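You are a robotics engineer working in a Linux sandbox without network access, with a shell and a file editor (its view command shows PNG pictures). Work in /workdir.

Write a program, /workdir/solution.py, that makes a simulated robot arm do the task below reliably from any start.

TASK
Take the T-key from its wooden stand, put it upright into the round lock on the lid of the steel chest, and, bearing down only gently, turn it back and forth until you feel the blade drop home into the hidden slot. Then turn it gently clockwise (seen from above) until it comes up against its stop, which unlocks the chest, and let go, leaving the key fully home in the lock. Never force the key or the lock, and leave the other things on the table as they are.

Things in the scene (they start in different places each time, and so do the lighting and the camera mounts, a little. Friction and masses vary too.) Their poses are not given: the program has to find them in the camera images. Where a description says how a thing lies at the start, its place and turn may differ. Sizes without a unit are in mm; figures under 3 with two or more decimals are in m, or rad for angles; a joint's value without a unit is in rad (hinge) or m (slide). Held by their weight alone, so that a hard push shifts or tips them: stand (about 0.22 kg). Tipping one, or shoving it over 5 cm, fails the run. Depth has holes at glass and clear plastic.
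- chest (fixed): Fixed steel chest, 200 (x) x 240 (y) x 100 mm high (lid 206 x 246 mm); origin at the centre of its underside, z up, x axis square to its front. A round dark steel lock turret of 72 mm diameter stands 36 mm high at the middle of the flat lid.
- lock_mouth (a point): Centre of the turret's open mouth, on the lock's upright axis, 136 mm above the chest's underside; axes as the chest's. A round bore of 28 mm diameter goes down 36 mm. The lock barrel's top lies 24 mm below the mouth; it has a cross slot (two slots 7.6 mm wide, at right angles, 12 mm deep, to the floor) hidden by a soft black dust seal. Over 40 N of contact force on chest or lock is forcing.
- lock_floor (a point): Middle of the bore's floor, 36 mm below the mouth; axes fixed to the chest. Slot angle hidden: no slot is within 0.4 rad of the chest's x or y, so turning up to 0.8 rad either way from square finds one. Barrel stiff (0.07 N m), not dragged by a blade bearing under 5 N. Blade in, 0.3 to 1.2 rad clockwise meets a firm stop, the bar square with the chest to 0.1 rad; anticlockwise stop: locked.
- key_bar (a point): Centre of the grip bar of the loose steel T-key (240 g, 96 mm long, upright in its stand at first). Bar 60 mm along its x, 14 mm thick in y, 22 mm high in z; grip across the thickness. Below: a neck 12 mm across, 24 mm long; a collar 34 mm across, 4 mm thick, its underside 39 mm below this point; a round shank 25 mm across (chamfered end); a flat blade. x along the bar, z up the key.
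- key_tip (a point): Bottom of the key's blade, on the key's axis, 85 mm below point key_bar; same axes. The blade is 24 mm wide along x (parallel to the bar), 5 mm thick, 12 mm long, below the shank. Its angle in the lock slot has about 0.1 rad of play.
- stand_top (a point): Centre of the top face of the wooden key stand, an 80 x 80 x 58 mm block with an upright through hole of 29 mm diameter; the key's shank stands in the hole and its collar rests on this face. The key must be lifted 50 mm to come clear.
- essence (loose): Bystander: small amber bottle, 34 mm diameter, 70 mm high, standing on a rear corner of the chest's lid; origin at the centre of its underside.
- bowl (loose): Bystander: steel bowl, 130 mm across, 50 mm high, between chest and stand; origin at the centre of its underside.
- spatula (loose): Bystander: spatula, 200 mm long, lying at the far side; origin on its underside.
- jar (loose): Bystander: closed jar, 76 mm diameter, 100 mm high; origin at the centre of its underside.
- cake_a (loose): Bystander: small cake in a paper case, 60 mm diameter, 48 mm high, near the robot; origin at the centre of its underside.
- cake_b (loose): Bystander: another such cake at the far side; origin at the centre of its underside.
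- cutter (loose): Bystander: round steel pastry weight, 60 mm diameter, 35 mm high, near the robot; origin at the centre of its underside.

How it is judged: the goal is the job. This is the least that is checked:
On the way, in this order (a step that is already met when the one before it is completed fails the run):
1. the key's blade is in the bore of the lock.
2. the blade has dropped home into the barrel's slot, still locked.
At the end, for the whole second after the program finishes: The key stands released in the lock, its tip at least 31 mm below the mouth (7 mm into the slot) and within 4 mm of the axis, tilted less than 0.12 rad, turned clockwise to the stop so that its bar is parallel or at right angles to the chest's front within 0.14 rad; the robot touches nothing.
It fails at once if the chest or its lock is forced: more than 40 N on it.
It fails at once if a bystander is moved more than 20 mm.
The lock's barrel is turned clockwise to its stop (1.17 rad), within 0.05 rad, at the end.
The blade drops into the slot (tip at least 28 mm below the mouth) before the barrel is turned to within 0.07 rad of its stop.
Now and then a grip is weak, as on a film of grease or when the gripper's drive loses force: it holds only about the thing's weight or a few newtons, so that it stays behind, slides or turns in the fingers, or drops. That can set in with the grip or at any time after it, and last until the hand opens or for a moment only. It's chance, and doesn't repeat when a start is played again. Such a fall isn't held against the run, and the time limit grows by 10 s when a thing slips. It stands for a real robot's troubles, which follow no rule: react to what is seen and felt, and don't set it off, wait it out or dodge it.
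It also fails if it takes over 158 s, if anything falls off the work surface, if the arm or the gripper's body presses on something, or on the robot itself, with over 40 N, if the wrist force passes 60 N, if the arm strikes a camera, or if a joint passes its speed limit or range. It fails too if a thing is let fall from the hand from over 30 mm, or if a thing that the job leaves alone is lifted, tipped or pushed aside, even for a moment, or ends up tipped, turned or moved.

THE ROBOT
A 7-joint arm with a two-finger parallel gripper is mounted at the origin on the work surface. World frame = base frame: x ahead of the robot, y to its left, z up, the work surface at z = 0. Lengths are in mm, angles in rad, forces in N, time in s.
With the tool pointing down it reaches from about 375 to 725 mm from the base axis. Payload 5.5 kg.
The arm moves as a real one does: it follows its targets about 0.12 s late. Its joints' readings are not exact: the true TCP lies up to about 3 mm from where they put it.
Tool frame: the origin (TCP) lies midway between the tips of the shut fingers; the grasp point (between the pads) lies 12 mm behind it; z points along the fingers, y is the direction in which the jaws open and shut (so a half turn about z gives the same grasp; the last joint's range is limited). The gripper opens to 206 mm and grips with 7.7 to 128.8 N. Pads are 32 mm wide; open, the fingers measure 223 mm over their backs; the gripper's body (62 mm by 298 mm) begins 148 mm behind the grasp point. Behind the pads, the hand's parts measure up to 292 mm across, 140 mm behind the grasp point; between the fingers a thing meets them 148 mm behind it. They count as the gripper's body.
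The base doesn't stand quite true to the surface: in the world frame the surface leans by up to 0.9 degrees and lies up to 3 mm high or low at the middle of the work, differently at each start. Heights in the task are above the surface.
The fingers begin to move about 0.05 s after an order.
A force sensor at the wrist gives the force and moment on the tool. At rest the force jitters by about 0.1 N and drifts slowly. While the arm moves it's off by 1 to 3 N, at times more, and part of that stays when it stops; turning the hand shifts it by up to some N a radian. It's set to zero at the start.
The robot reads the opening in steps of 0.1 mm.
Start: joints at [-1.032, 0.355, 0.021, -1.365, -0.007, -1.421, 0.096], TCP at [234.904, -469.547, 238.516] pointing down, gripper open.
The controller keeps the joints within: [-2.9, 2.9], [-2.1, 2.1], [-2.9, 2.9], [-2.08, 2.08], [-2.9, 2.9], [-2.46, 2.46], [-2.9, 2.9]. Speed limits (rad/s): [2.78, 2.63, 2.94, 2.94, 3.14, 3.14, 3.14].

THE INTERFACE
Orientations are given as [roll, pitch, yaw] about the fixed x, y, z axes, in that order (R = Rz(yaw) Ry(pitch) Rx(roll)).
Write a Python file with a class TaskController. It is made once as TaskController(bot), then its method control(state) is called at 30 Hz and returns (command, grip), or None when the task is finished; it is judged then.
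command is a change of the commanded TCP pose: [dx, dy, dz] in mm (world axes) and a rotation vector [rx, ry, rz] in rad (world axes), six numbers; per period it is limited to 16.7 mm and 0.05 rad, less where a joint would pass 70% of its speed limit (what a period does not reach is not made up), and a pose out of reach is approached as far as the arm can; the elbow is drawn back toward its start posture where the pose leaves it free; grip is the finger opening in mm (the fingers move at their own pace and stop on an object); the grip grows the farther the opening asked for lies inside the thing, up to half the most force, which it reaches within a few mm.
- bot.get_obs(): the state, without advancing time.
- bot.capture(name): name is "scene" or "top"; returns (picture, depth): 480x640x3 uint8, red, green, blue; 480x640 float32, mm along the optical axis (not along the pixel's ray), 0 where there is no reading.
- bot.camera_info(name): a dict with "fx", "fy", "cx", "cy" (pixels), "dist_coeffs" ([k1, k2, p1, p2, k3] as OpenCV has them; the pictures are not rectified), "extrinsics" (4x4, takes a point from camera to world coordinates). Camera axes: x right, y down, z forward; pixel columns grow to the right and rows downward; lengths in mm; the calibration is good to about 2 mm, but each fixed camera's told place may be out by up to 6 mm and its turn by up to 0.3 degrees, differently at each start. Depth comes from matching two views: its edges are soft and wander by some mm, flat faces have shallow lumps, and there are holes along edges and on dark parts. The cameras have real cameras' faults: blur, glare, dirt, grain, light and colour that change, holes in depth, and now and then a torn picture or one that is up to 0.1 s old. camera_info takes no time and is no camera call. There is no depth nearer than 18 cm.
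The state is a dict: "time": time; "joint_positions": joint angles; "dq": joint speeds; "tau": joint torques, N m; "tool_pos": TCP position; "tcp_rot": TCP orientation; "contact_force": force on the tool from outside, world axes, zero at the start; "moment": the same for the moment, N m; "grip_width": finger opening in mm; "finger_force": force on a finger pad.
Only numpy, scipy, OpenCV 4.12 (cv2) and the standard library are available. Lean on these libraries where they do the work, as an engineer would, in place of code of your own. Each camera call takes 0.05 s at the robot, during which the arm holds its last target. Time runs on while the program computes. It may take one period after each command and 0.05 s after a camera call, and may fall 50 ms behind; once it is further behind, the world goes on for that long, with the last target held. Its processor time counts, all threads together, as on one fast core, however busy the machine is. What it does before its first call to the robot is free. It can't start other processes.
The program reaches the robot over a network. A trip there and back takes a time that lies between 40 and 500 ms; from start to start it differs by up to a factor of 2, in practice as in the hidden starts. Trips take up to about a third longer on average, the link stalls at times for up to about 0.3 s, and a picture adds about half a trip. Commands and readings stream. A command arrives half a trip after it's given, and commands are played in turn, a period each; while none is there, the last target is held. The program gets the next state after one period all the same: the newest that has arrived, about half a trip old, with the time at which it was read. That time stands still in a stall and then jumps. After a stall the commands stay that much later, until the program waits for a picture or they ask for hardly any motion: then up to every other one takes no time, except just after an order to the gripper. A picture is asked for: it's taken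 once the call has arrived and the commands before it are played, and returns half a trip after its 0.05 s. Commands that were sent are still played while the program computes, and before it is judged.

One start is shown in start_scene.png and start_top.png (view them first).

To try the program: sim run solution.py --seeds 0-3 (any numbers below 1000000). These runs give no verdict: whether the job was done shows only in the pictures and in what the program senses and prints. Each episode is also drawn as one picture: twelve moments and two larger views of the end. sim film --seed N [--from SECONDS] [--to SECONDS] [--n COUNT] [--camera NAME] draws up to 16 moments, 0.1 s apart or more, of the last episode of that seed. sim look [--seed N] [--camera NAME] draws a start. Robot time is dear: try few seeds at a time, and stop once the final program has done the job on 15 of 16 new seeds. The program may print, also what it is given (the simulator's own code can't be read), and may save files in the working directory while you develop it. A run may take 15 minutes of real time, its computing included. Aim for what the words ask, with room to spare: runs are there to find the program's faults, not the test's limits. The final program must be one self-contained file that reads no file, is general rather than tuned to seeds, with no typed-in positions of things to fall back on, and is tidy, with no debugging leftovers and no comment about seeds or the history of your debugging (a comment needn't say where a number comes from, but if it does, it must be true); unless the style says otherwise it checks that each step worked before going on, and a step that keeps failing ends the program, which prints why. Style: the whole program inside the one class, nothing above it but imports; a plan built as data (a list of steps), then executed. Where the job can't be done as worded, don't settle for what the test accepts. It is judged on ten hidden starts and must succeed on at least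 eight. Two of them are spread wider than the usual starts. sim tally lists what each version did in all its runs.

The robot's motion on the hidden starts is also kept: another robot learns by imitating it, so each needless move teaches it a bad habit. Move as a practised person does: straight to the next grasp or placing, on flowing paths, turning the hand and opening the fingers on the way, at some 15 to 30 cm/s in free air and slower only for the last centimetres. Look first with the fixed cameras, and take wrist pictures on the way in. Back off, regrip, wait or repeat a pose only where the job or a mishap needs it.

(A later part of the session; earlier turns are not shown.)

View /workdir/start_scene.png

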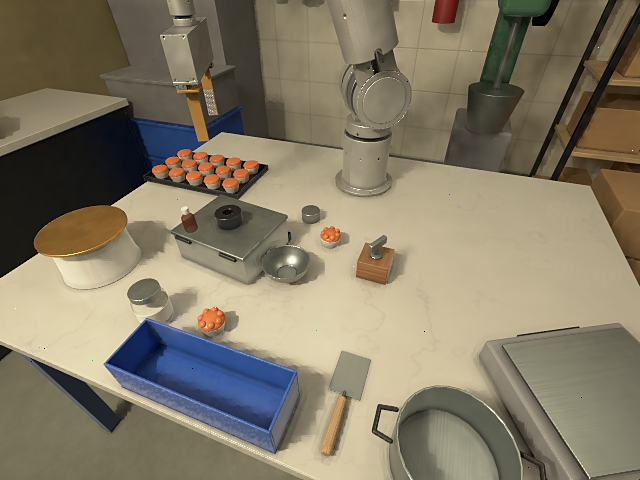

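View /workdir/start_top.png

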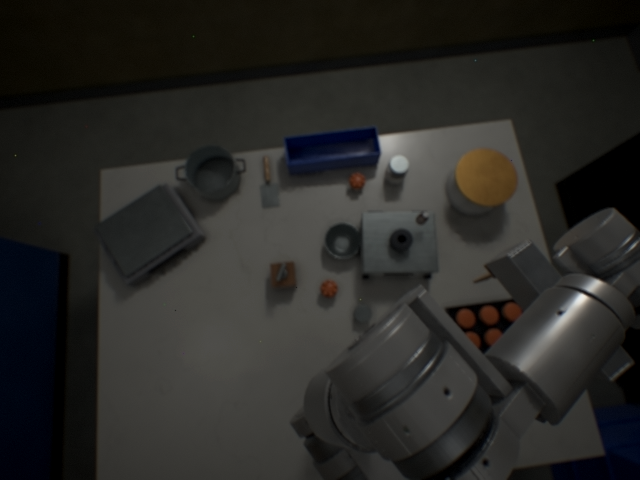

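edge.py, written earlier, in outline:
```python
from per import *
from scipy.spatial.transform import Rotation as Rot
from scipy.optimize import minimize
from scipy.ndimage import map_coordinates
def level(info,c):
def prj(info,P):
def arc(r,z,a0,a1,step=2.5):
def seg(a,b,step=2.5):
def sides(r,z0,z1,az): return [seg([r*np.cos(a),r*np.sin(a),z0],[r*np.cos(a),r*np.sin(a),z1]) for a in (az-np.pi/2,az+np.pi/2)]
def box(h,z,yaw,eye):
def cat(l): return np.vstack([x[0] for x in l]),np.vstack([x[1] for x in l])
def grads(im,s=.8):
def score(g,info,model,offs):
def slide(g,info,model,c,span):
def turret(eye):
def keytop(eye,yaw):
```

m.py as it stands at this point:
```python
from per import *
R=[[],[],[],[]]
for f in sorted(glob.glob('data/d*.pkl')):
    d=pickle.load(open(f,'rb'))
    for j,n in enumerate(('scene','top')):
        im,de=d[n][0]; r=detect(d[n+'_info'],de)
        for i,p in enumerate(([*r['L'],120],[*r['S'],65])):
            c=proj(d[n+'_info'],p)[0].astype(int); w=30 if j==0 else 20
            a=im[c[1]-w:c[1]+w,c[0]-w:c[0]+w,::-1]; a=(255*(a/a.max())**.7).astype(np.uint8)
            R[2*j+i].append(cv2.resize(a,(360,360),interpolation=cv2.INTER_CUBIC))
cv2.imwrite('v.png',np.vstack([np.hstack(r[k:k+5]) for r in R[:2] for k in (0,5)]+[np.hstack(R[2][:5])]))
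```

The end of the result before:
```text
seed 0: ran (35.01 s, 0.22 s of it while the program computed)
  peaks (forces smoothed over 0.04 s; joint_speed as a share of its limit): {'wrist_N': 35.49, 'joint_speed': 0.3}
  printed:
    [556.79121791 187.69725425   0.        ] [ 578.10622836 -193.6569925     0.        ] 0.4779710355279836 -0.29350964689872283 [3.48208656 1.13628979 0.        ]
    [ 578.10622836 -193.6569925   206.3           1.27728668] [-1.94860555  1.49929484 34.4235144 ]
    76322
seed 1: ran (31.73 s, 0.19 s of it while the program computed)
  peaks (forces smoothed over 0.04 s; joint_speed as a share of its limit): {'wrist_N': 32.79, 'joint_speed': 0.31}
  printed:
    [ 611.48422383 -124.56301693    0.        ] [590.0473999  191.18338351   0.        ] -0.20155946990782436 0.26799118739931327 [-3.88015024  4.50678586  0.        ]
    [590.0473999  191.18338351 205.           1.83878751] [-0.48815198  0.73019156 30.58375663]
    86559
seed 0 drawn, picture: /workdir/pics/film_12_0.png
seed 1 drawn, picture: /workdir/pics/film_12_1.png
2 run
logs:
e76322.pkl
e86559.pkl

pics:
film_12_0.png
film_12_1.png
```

```bash
cd /workdir; cat > plot.py <<'E'
import numpy as np, cv2, pickle, sys
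COL=[(0,0,255),(0,160,0),(255,0,0),(0,0,0),(200,0,200)]
def panel(t,ys,title,tags,W=1800,H=230):
    im=np.full((H,W,3),255,np.uint8); ys=np.array(ys,float).reshape(len(t),-1); lo,hi=np.nanmin(ys),np.nanmax(ys); hi+=1e-6
    X=lambda v:(60+(v-t[0])/(t[-1]-t[0])*(W-70)); Y=lambda v:(H-15-(v-lo)/(hi-lo)*(H-35))
    st=10**np.floor(np.log10((hi-lo)/2)); st*=1 if (hi-lo)/st<8 else 2
    for v in np.arange(np.ceil(lo/st)*st,hi,st): cv2.line(im,(60,int(Y(v))),(W,int(Y(v))),(225,)*3); cv2.putText(im,'%.4g'%round(v,6),(2,int(Y(v))+4),0,.4,(0,0,0))
    for v in np.arange(np.ceil(t[0]),t[-1]): cv2.line(im,(int(X(v)),15),(int(X(v)),H-12),(235,)*3); cv2.putText(im,'%d'%v,(int(X(v))-5,H-2),0,.35,(0,0,0))
    for i in range(len(t)):
        if i==0 or tags[i]!=tags[i-1]: cv2.line(im,(int(X(t[i])),15),(int(X(t[i])),H-12),(120,)*3); cv2.putText(im,tags[i],(int(X(t[i]))+2,26),0,.4,(90,90,90))
    for k in range(ys.shape[1]): cv2.polylines(im,[np.c_[X(t),Y(ys[:,k])].astype(np.int32)],False,COL[k],1,cv2.LINE_AA)
    cv2.putText(im,title,(70,12),0,.45,(0,0,0)); return im
def load(f):
    d=pickle.load(open(f,'rb')); L=d['log']; A=lambda k:np.array([l[4][k] for l in L])
    return d,dict(tag=[l[0] for l in L],x=np.array([l[1] for l in L]),p=np.array([l[2] for l in L]),g=np.array([l[3] for l in L]),t=A('time'),pos=A('tool_pos'),rot=A('tcp_rot'),F=A('contact_force'),M=A('moment'),w=A('grip_width'),ff=A('finger_force'),q=A('joint_positions'))
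if __name__=='__main__':
    d,a=load(sys.argv[1]); t0,t1=(float(sys.argv[2]),float(sys.argv[3])) if len(sys.argv)>2 else (0,999)
    k=np.where((a['t']>=t0)&(a['t']<=t1))[0]; a={n:np.array(v)[k] for n,v in a.items()}; t=a['t']; P=lambda y,s:panel(t,y,s,a['tag'])
    cv2.imwrite('v.png',np.vstack([P(a['F'],'F'),P(a['M'][:,:2],'Mxy'),P(a['M'][:,2],'Mz'),P(np.c_[a['p'][:,2],a['pos'][:,2]],'z cmd, meas'),P(np.c_[a['p'][:,:2],a['pos'][:,:2]]-np.tile(a['p'][-1,:2],2),'xy cmd, meas'),P(np.c_[a['x'][:,3],np.unwrap(a['rot'][:,2])],'yaw'),P(np.c_[a['g'],a['w'],a['ff']].clip(0,70),'grip cmd, w, force')]))
E
python3 plot.py logs/e76322.pkl; cat > m.py <<'E'
from edge import *
R=[]
for f in ('logs/e76322.pkl','logs/e86559.pkl'):
    d=pickle.load(open(f,'rb')); r=[]
    for tag,n,im,de,x,st in d['pics'][2:]:
        if n=='top' and tag=='go': continue
        c=prj(d['I'][n],x[:3]-[0,0,40]).astype(int); w=40; sl=np.s_[c[1]-w:c[1]+w,c[0]-w:c[0]+w]
        a=im[sl][...,::-1]; a=(255*(a/a.max())**.7).astype(np.uint8); m=np.linalg.norm((x[:3]-d['I'][n]['extrinsics'][:3,3])@d['I'][n]['extrinsics'][:3,2])
        r.append(np.vstack([cv2.resize(a,(320,320),interpolation=cv2.INTER_CUBIC),cv2.resize(hcol(de[sl],de[sl]>0,m-40,m+120),(320,320),interpolation=0)]))
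    R.append(np.hstack(r))
cv2.imwrite('v1.png',np.vstack(R))
E
python3 m.py
```

View /workdir/v.png

View /workdir/v1.png

View /workdir/pics/film_12_0.png

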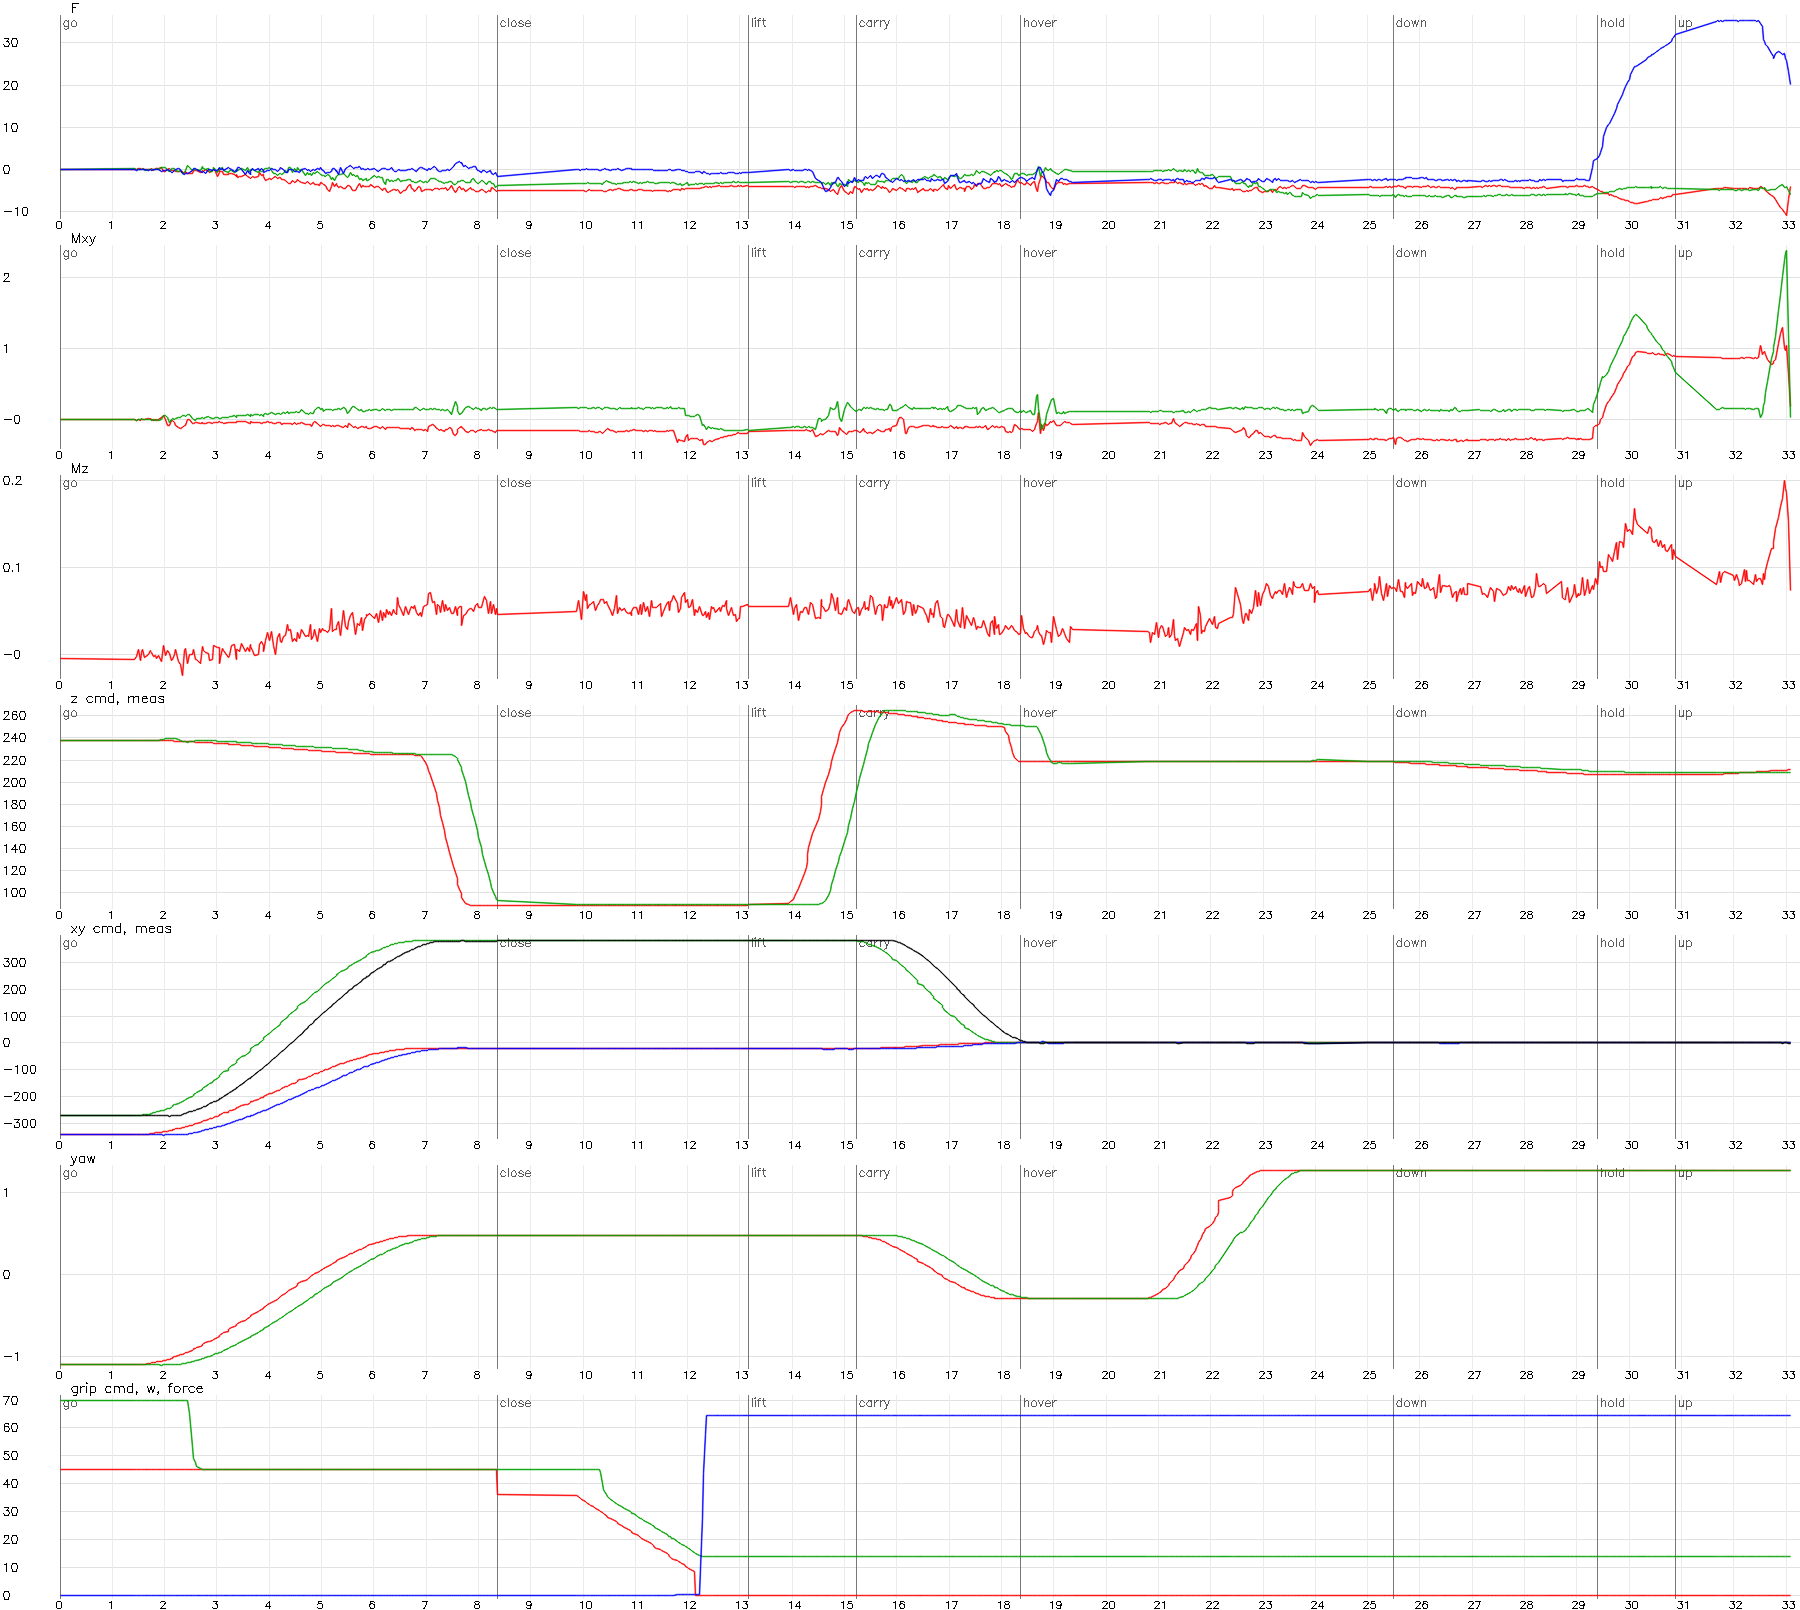

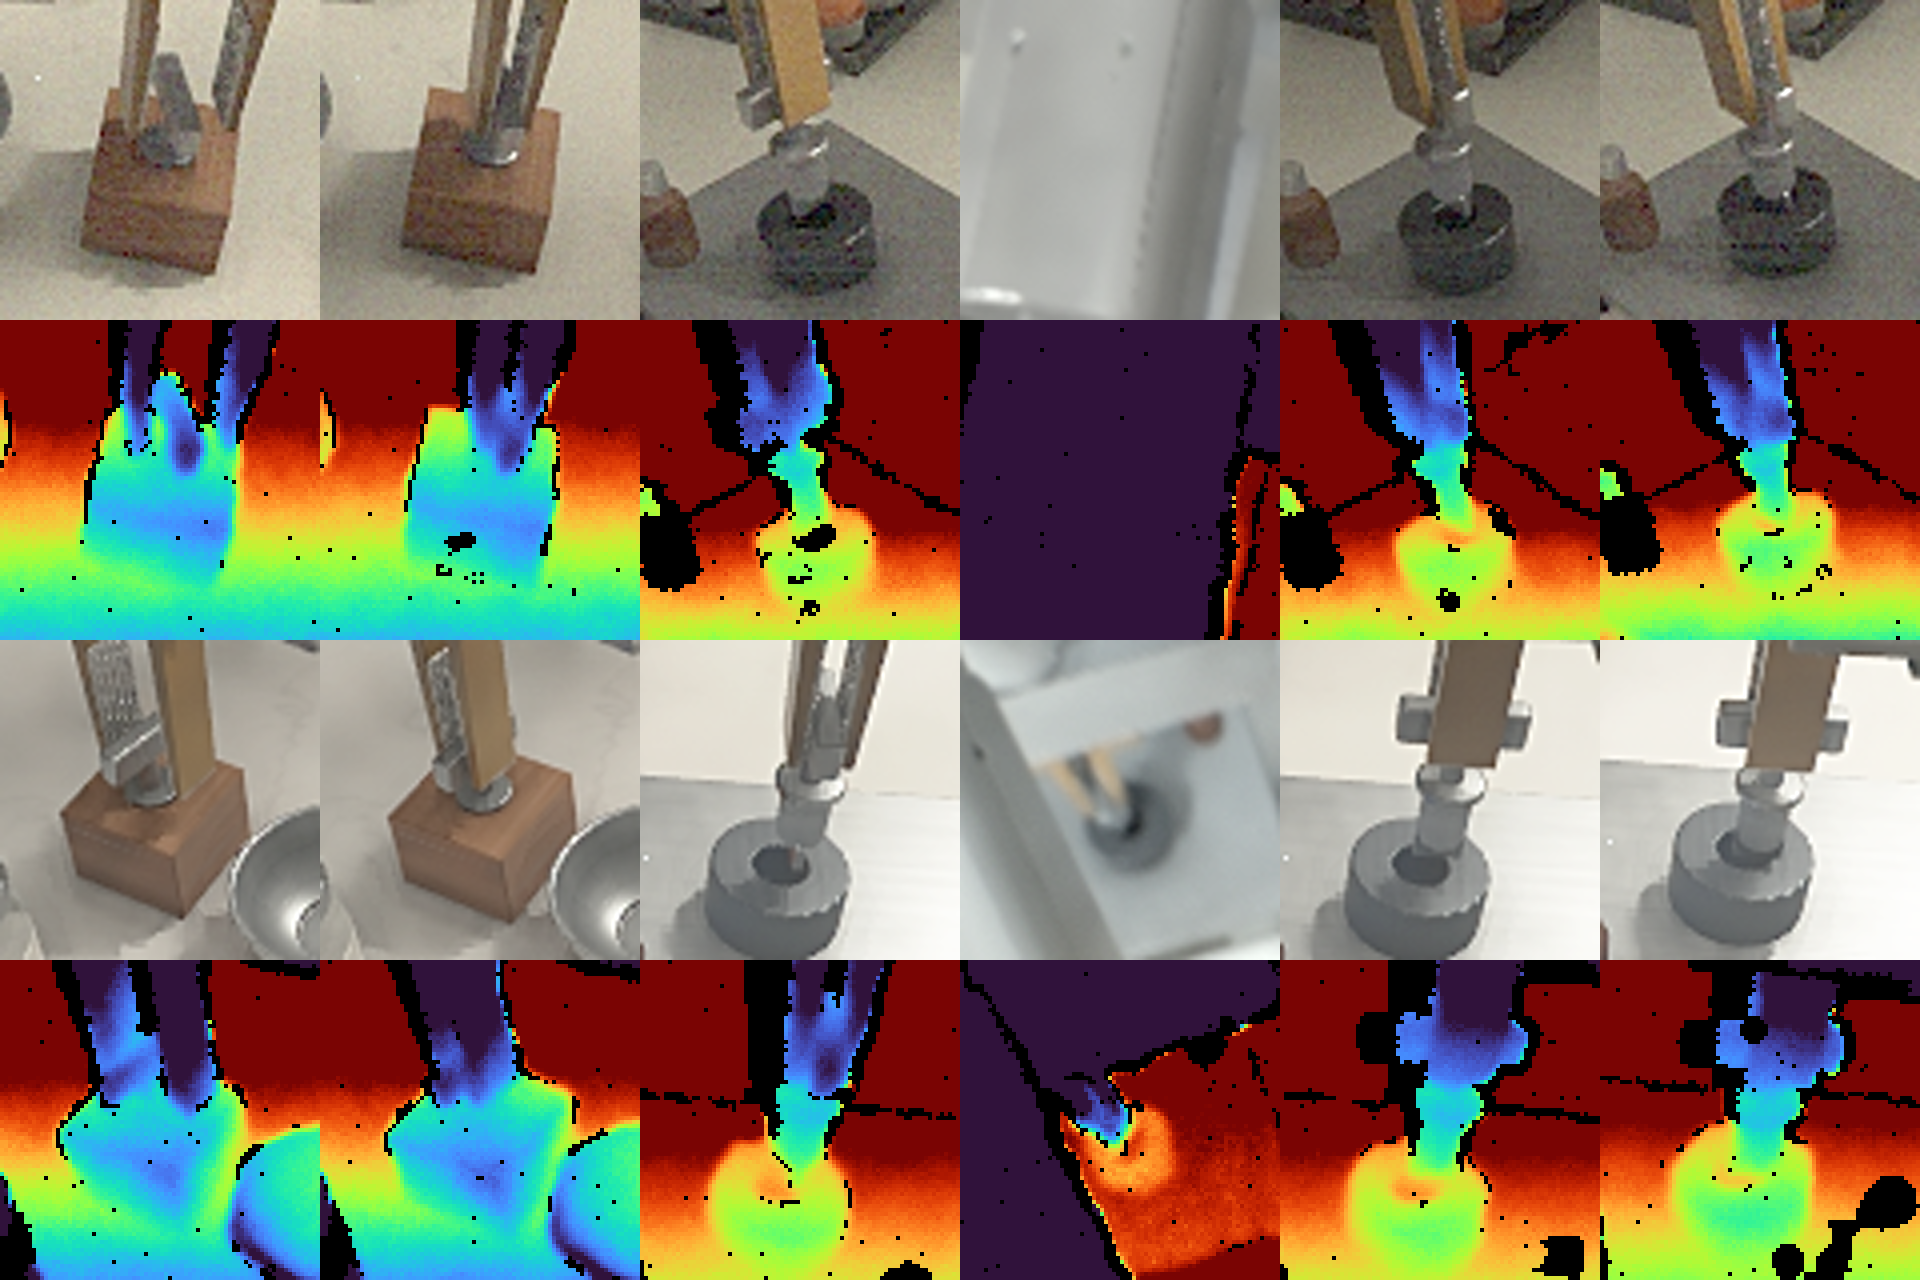

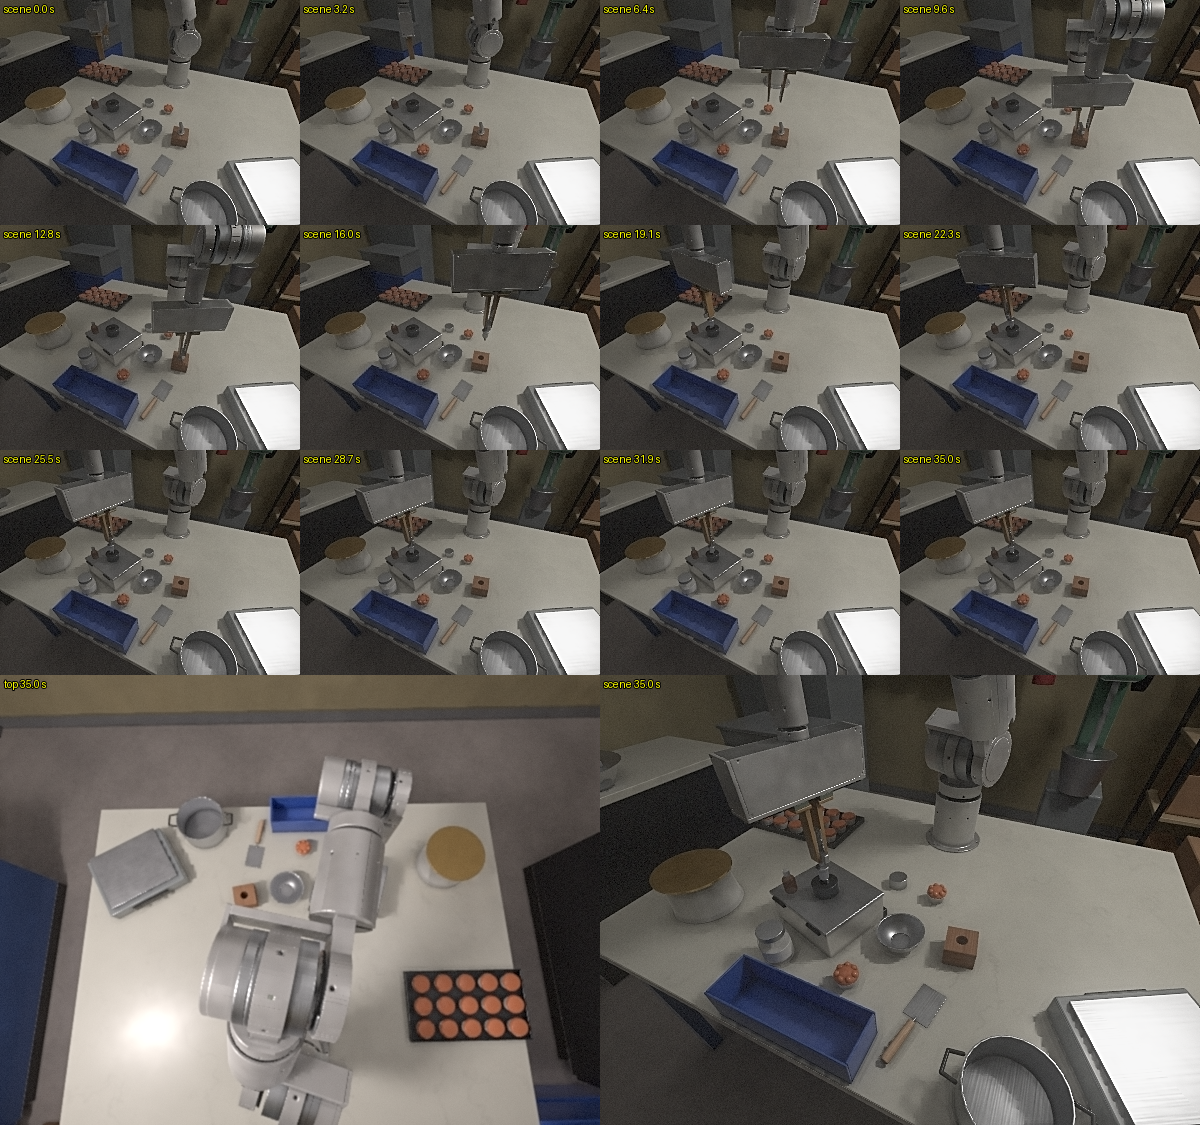

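```bash
cd /workdir; python3 plot.py logs/e76322.pkl 23 34; cp v.png v1.png; python3 plot.py logs/e86559.pkl 21 34; python3 - <<'E'
from plot import *
np.set_printoptions(precision=3,suppress=True,linewidth=200)
for f in ('logs/e76322.pkl','logs/e86559.pkl'):
    d,a=load(f); k=[i for i,t in enumerate(a['tag']) if t=='close']
    for i in k[35:85:2]: print('%.2f'%a['t'][i],'%.1f'%a['g'][i],a['w'][i],'%.2f'%a['ff'][i],a['F'][i],a['M'][i],a['pos'][i]-a['p'][i])
    print()
E
```

View /workdir/v1.png

View /workdir/v.png

```text
10.97 22.0 29.106 0.00 [-4.905 -2.97   0.086] [-0.144  0.16   0.054] [ 0.421 -0.033  0.384]
11.06 21.2 27.93 0.00 [-4.727 -3.255 -0.014] [-0.155  0.168  0.045] [ 0.536 -0.101  0.416]
11.12 20.4 27.342 0.00 [-4.871 -3.239 -0.097] [-0.152  0.154  0.046] [ 0.604 -0.156  0.429]
11.20 19.6 26.459999999999997 0.00 [-4.899 -3.084 -0.132] [-0.153  0.17   0.049] [ 0.627 -0.114  0.417]
11.27 18.8 25.724999999999998 0.00 [-5.021 -3.07  -0.084] [-0.159  0.175  0.044] [ 0.643 -0.087  0.409]
11.32 18.0 24.99 0.00 [-5.168 -3.129 -0.131] [-0.155  0.17   0.055] [ 0.677 -0.096  0.405]
11.38 17.2 24.402 0.00 [-5.098 -3.345 -0.219] [-0.152  0.165  0.054] [ 0.728 -0.108  0.413]
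11.47 16.4 23.226 0.00 [-4.99  -3.15  -0.375] [-0.161  0.166  0.059] [ 0.798 -0.1    0.417]
11.54 15.6 22.343999999999998 0.00 [-5.024 -3.131 -0.236] [-0.163  0.151  0.049] [ 0.835 -0.065  0.421]
11.61 14.8 21.608999999999998 0.00 [-5.142 -3.14  -0.205] [-0.146  0.171  0.06 ] [ 0.87  -0.04   0.415]
11.66 14.0 21.020999999999997 0.00 [-5.017 -3.161 -0.017] [-0.156  0.165  0.05 ] [ 0.892 -0.018  0.416]
11.70 13.2 20.433 0.00 [-5.033 -3.153 -0.347] [-0.151  0.163  0.061] [ 0.914 -0.014  0.416]
11.80 12.4 19.257 0.23 [-4.718 -3.522 -0.02 ] [-0.325  0.157  0.058] [ 0.988 -0.053  0.42 ]
11.86 11.6 18.522000000000002 0.18 [-4.881 -3.401 -0.06 ] [-0.286  0.16   0.053] [ 1.018 -0.097  0.418]
11.93 10.8 17.64 0.23 [-4.732 -3.632 -0.241] [-0.312  0.153  0.071] [ 1.05  -0.08   0.412]
11.99 10.0 16.905 0.15 [-4.473 -3.218 -0.416] [-0.207  0.065  0.063] [ 0.893 -0.117  0.409]
12.05 9.2 16.316999999999997 0.19 [-4.567 -3.651 -0.633] [-0.267  0.045  0.055] [ 0.676 -0.176  0.423]
12.13 8.4 15.288 0.25 [-4.566 -3.62  -0.657] [-0.269  0.049  0.045] [ 0.523 -0.244  0.428]
12.19 0.0 14.553 0.19 [-4.419 -3.641 -0.557] [-0.267  0.07   0.048] [ 0.437 -0.286  0.424]
12.28 0.0 13.965 27.36 [-4.222 -3.445 -0.851] [-0.279 -0.084  0.045] [ 0.361 -0.346  0.414]
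12.33 0.0 13.818 57.53 [-4.013 -3.448 -0.795] [-0.35  -0.107  0.049] [ 0.369 -0.361  0.42 ]
12.40 0.0 13.818 64.38 [-4.276 -3.358 -0.855] [-0.311 -0.102  0.048] [ 0.339 -0.347  0.42 ]
12.46 0.0 13.818 64.38 [-4.285 -3.306 -1.086] [-0.302 -0.12   0.055] [ 0.301 -0.336  0.419]
12.50 0.0 13.818 64.38 [-3.963 -3.361 -0.905] [-0.288 -0.129  0.054] [ 0.283 -0.33   0.422]
12.60 0.0 13.818 64.38 [-3.815 -3.296 -0.867] [-0.268 -0.142  0.054] [ 0.24  -0.316  0.418]

8.81 22.0 27.93 0.16 [1.11  1.904 0.083] [-0.129  0.001  0.05 ] [ 0.465 -0.394  0.398]
8.87 21.2 27.195 0.35 [0.817 1.656 0.366] [-0.21   0.043  0.051] [ 0.491 -0.402  0.404]
8.93 20.4 26.459999999999997 0.36 [ 0.816  1.505 -0.012] [-0.227  0.034  0.043] [ 0.516 -0.496  0.424]
9.01 19.6 25.430999999999997 0.45 [0.612 1.312 0.42 ] [-0.283  0.075  0.049] [ 0.538 -0.529  0.434]
9.07 18.8 24.843 0.32 [ 0.881  1.779 -0.021] [-0.193  0.008  0.041] [ 0.559 -0.499  0.42 ]
9.14 18.0 23.814 0.47 [0.817 1.364 0.623] [-0.302  0.076  0.032] [ 0.603 -0.466  0.42 ]
9.22 17.2 22.932000000000002 0.38 [0.976 1.307 0.39 ] [-0.243  0.034  0.044] [ 0.635 -0.441  0.413]
9.26 16.4 22.491 0.25 [1.122 1.672 0.083] [-0.163  0.009  0.051] [ 0.658 -0.433  0.415]
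9.35 15.6 21.315 0.39 [0.852 1.262 0.279] [-0.258  0.04   0.044] [ 0.701 -0.423  0.419]
9.39 14.8 20.874 0.25 [ 1.06   1.72  -0.097] [-0.167  0.004  0.043] [ 0.706 -0.42   0.411]
9.47 14.0 19.845 0.46 [0.737 1.282 0.654] [-0.295  0.058  0.051] [ 0.726 -0.414  0.401]
9.55 13.2 18.963 0.40 [0.966 1.44  0.319] [-0.26   0.053  0.042] [ 0.758 -0.417  0.409]
9.61 12.4 18.228 0.45 [0.697 1.4   0.491] [-0.274  0.063  0.058] [ 0.77  -0.419  0.4  ]
9.68 11.6 17.346 0.41 [0.836 1.367 0.276] [-0.26   0.031  0.039] [ 0.806 -0.42   0.407]
9.74 10.8 16.611 0.43 [0.796 1.364 0.813] [-0.285  0.048  0.05 ] [ 0.822 -0.409  0.4  ]
9.81 10.0 15.876000000000001 0.43 [0.701 1.337 0.497] [-0.278  0.055  0.037] [ 0.847 -0.42   0.402]
9.88 9.2 14.994 0.42 [0.805 1.312 0.43 ] [-0.275  0.044  0.045] [ 0.876 -0.426  0.41 ]
9.94 8.4 14.258999999999999 0.42 [0.599 1.467 0.379] [-0.275  0.062  0.031] [ 0.89  -0.415  0.403]
9.99 0.0 13.965 24.55 [ 0.831  1.641 -1.147] [-0.228  0.01   0.037] [ 0.888 -0.379  0.377]
10.03 0.0 13.818 42.97 [0.968 1.679 0.222] [-0.239  0.023  0.053] [ 0.891 -0.358  0.357]
10.10 0.0 13.818 64.34 [ 1.289  1.686 -1.155] [-0.222 -0.104  0.035] [ 0.677 -0.346  0.375]
10.17 0.0 13.818 64.34 [ 1.344  1.774 -0.515] [-0.204 -0.107  0.045] [ 0.481 -0.311  0.381]
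10.23 0.0 13.818 64.34 [ 1.458  1.712 -0.677] [-0.163 -0.094  0.047] [ 0.409 -0.309  0.377]
10.34 0.0 13.818 64.34 [ 1.58   1.877 -1.015] [-0.143 -0.098  0.047] [ 0.303 -0.311  0.386]
10.41 0.0 13.818 64.34 [ 1.465  1.965 -0.873] [-0.125 -0.077  0.043] [ 0.258 -0.31   0.389]
```

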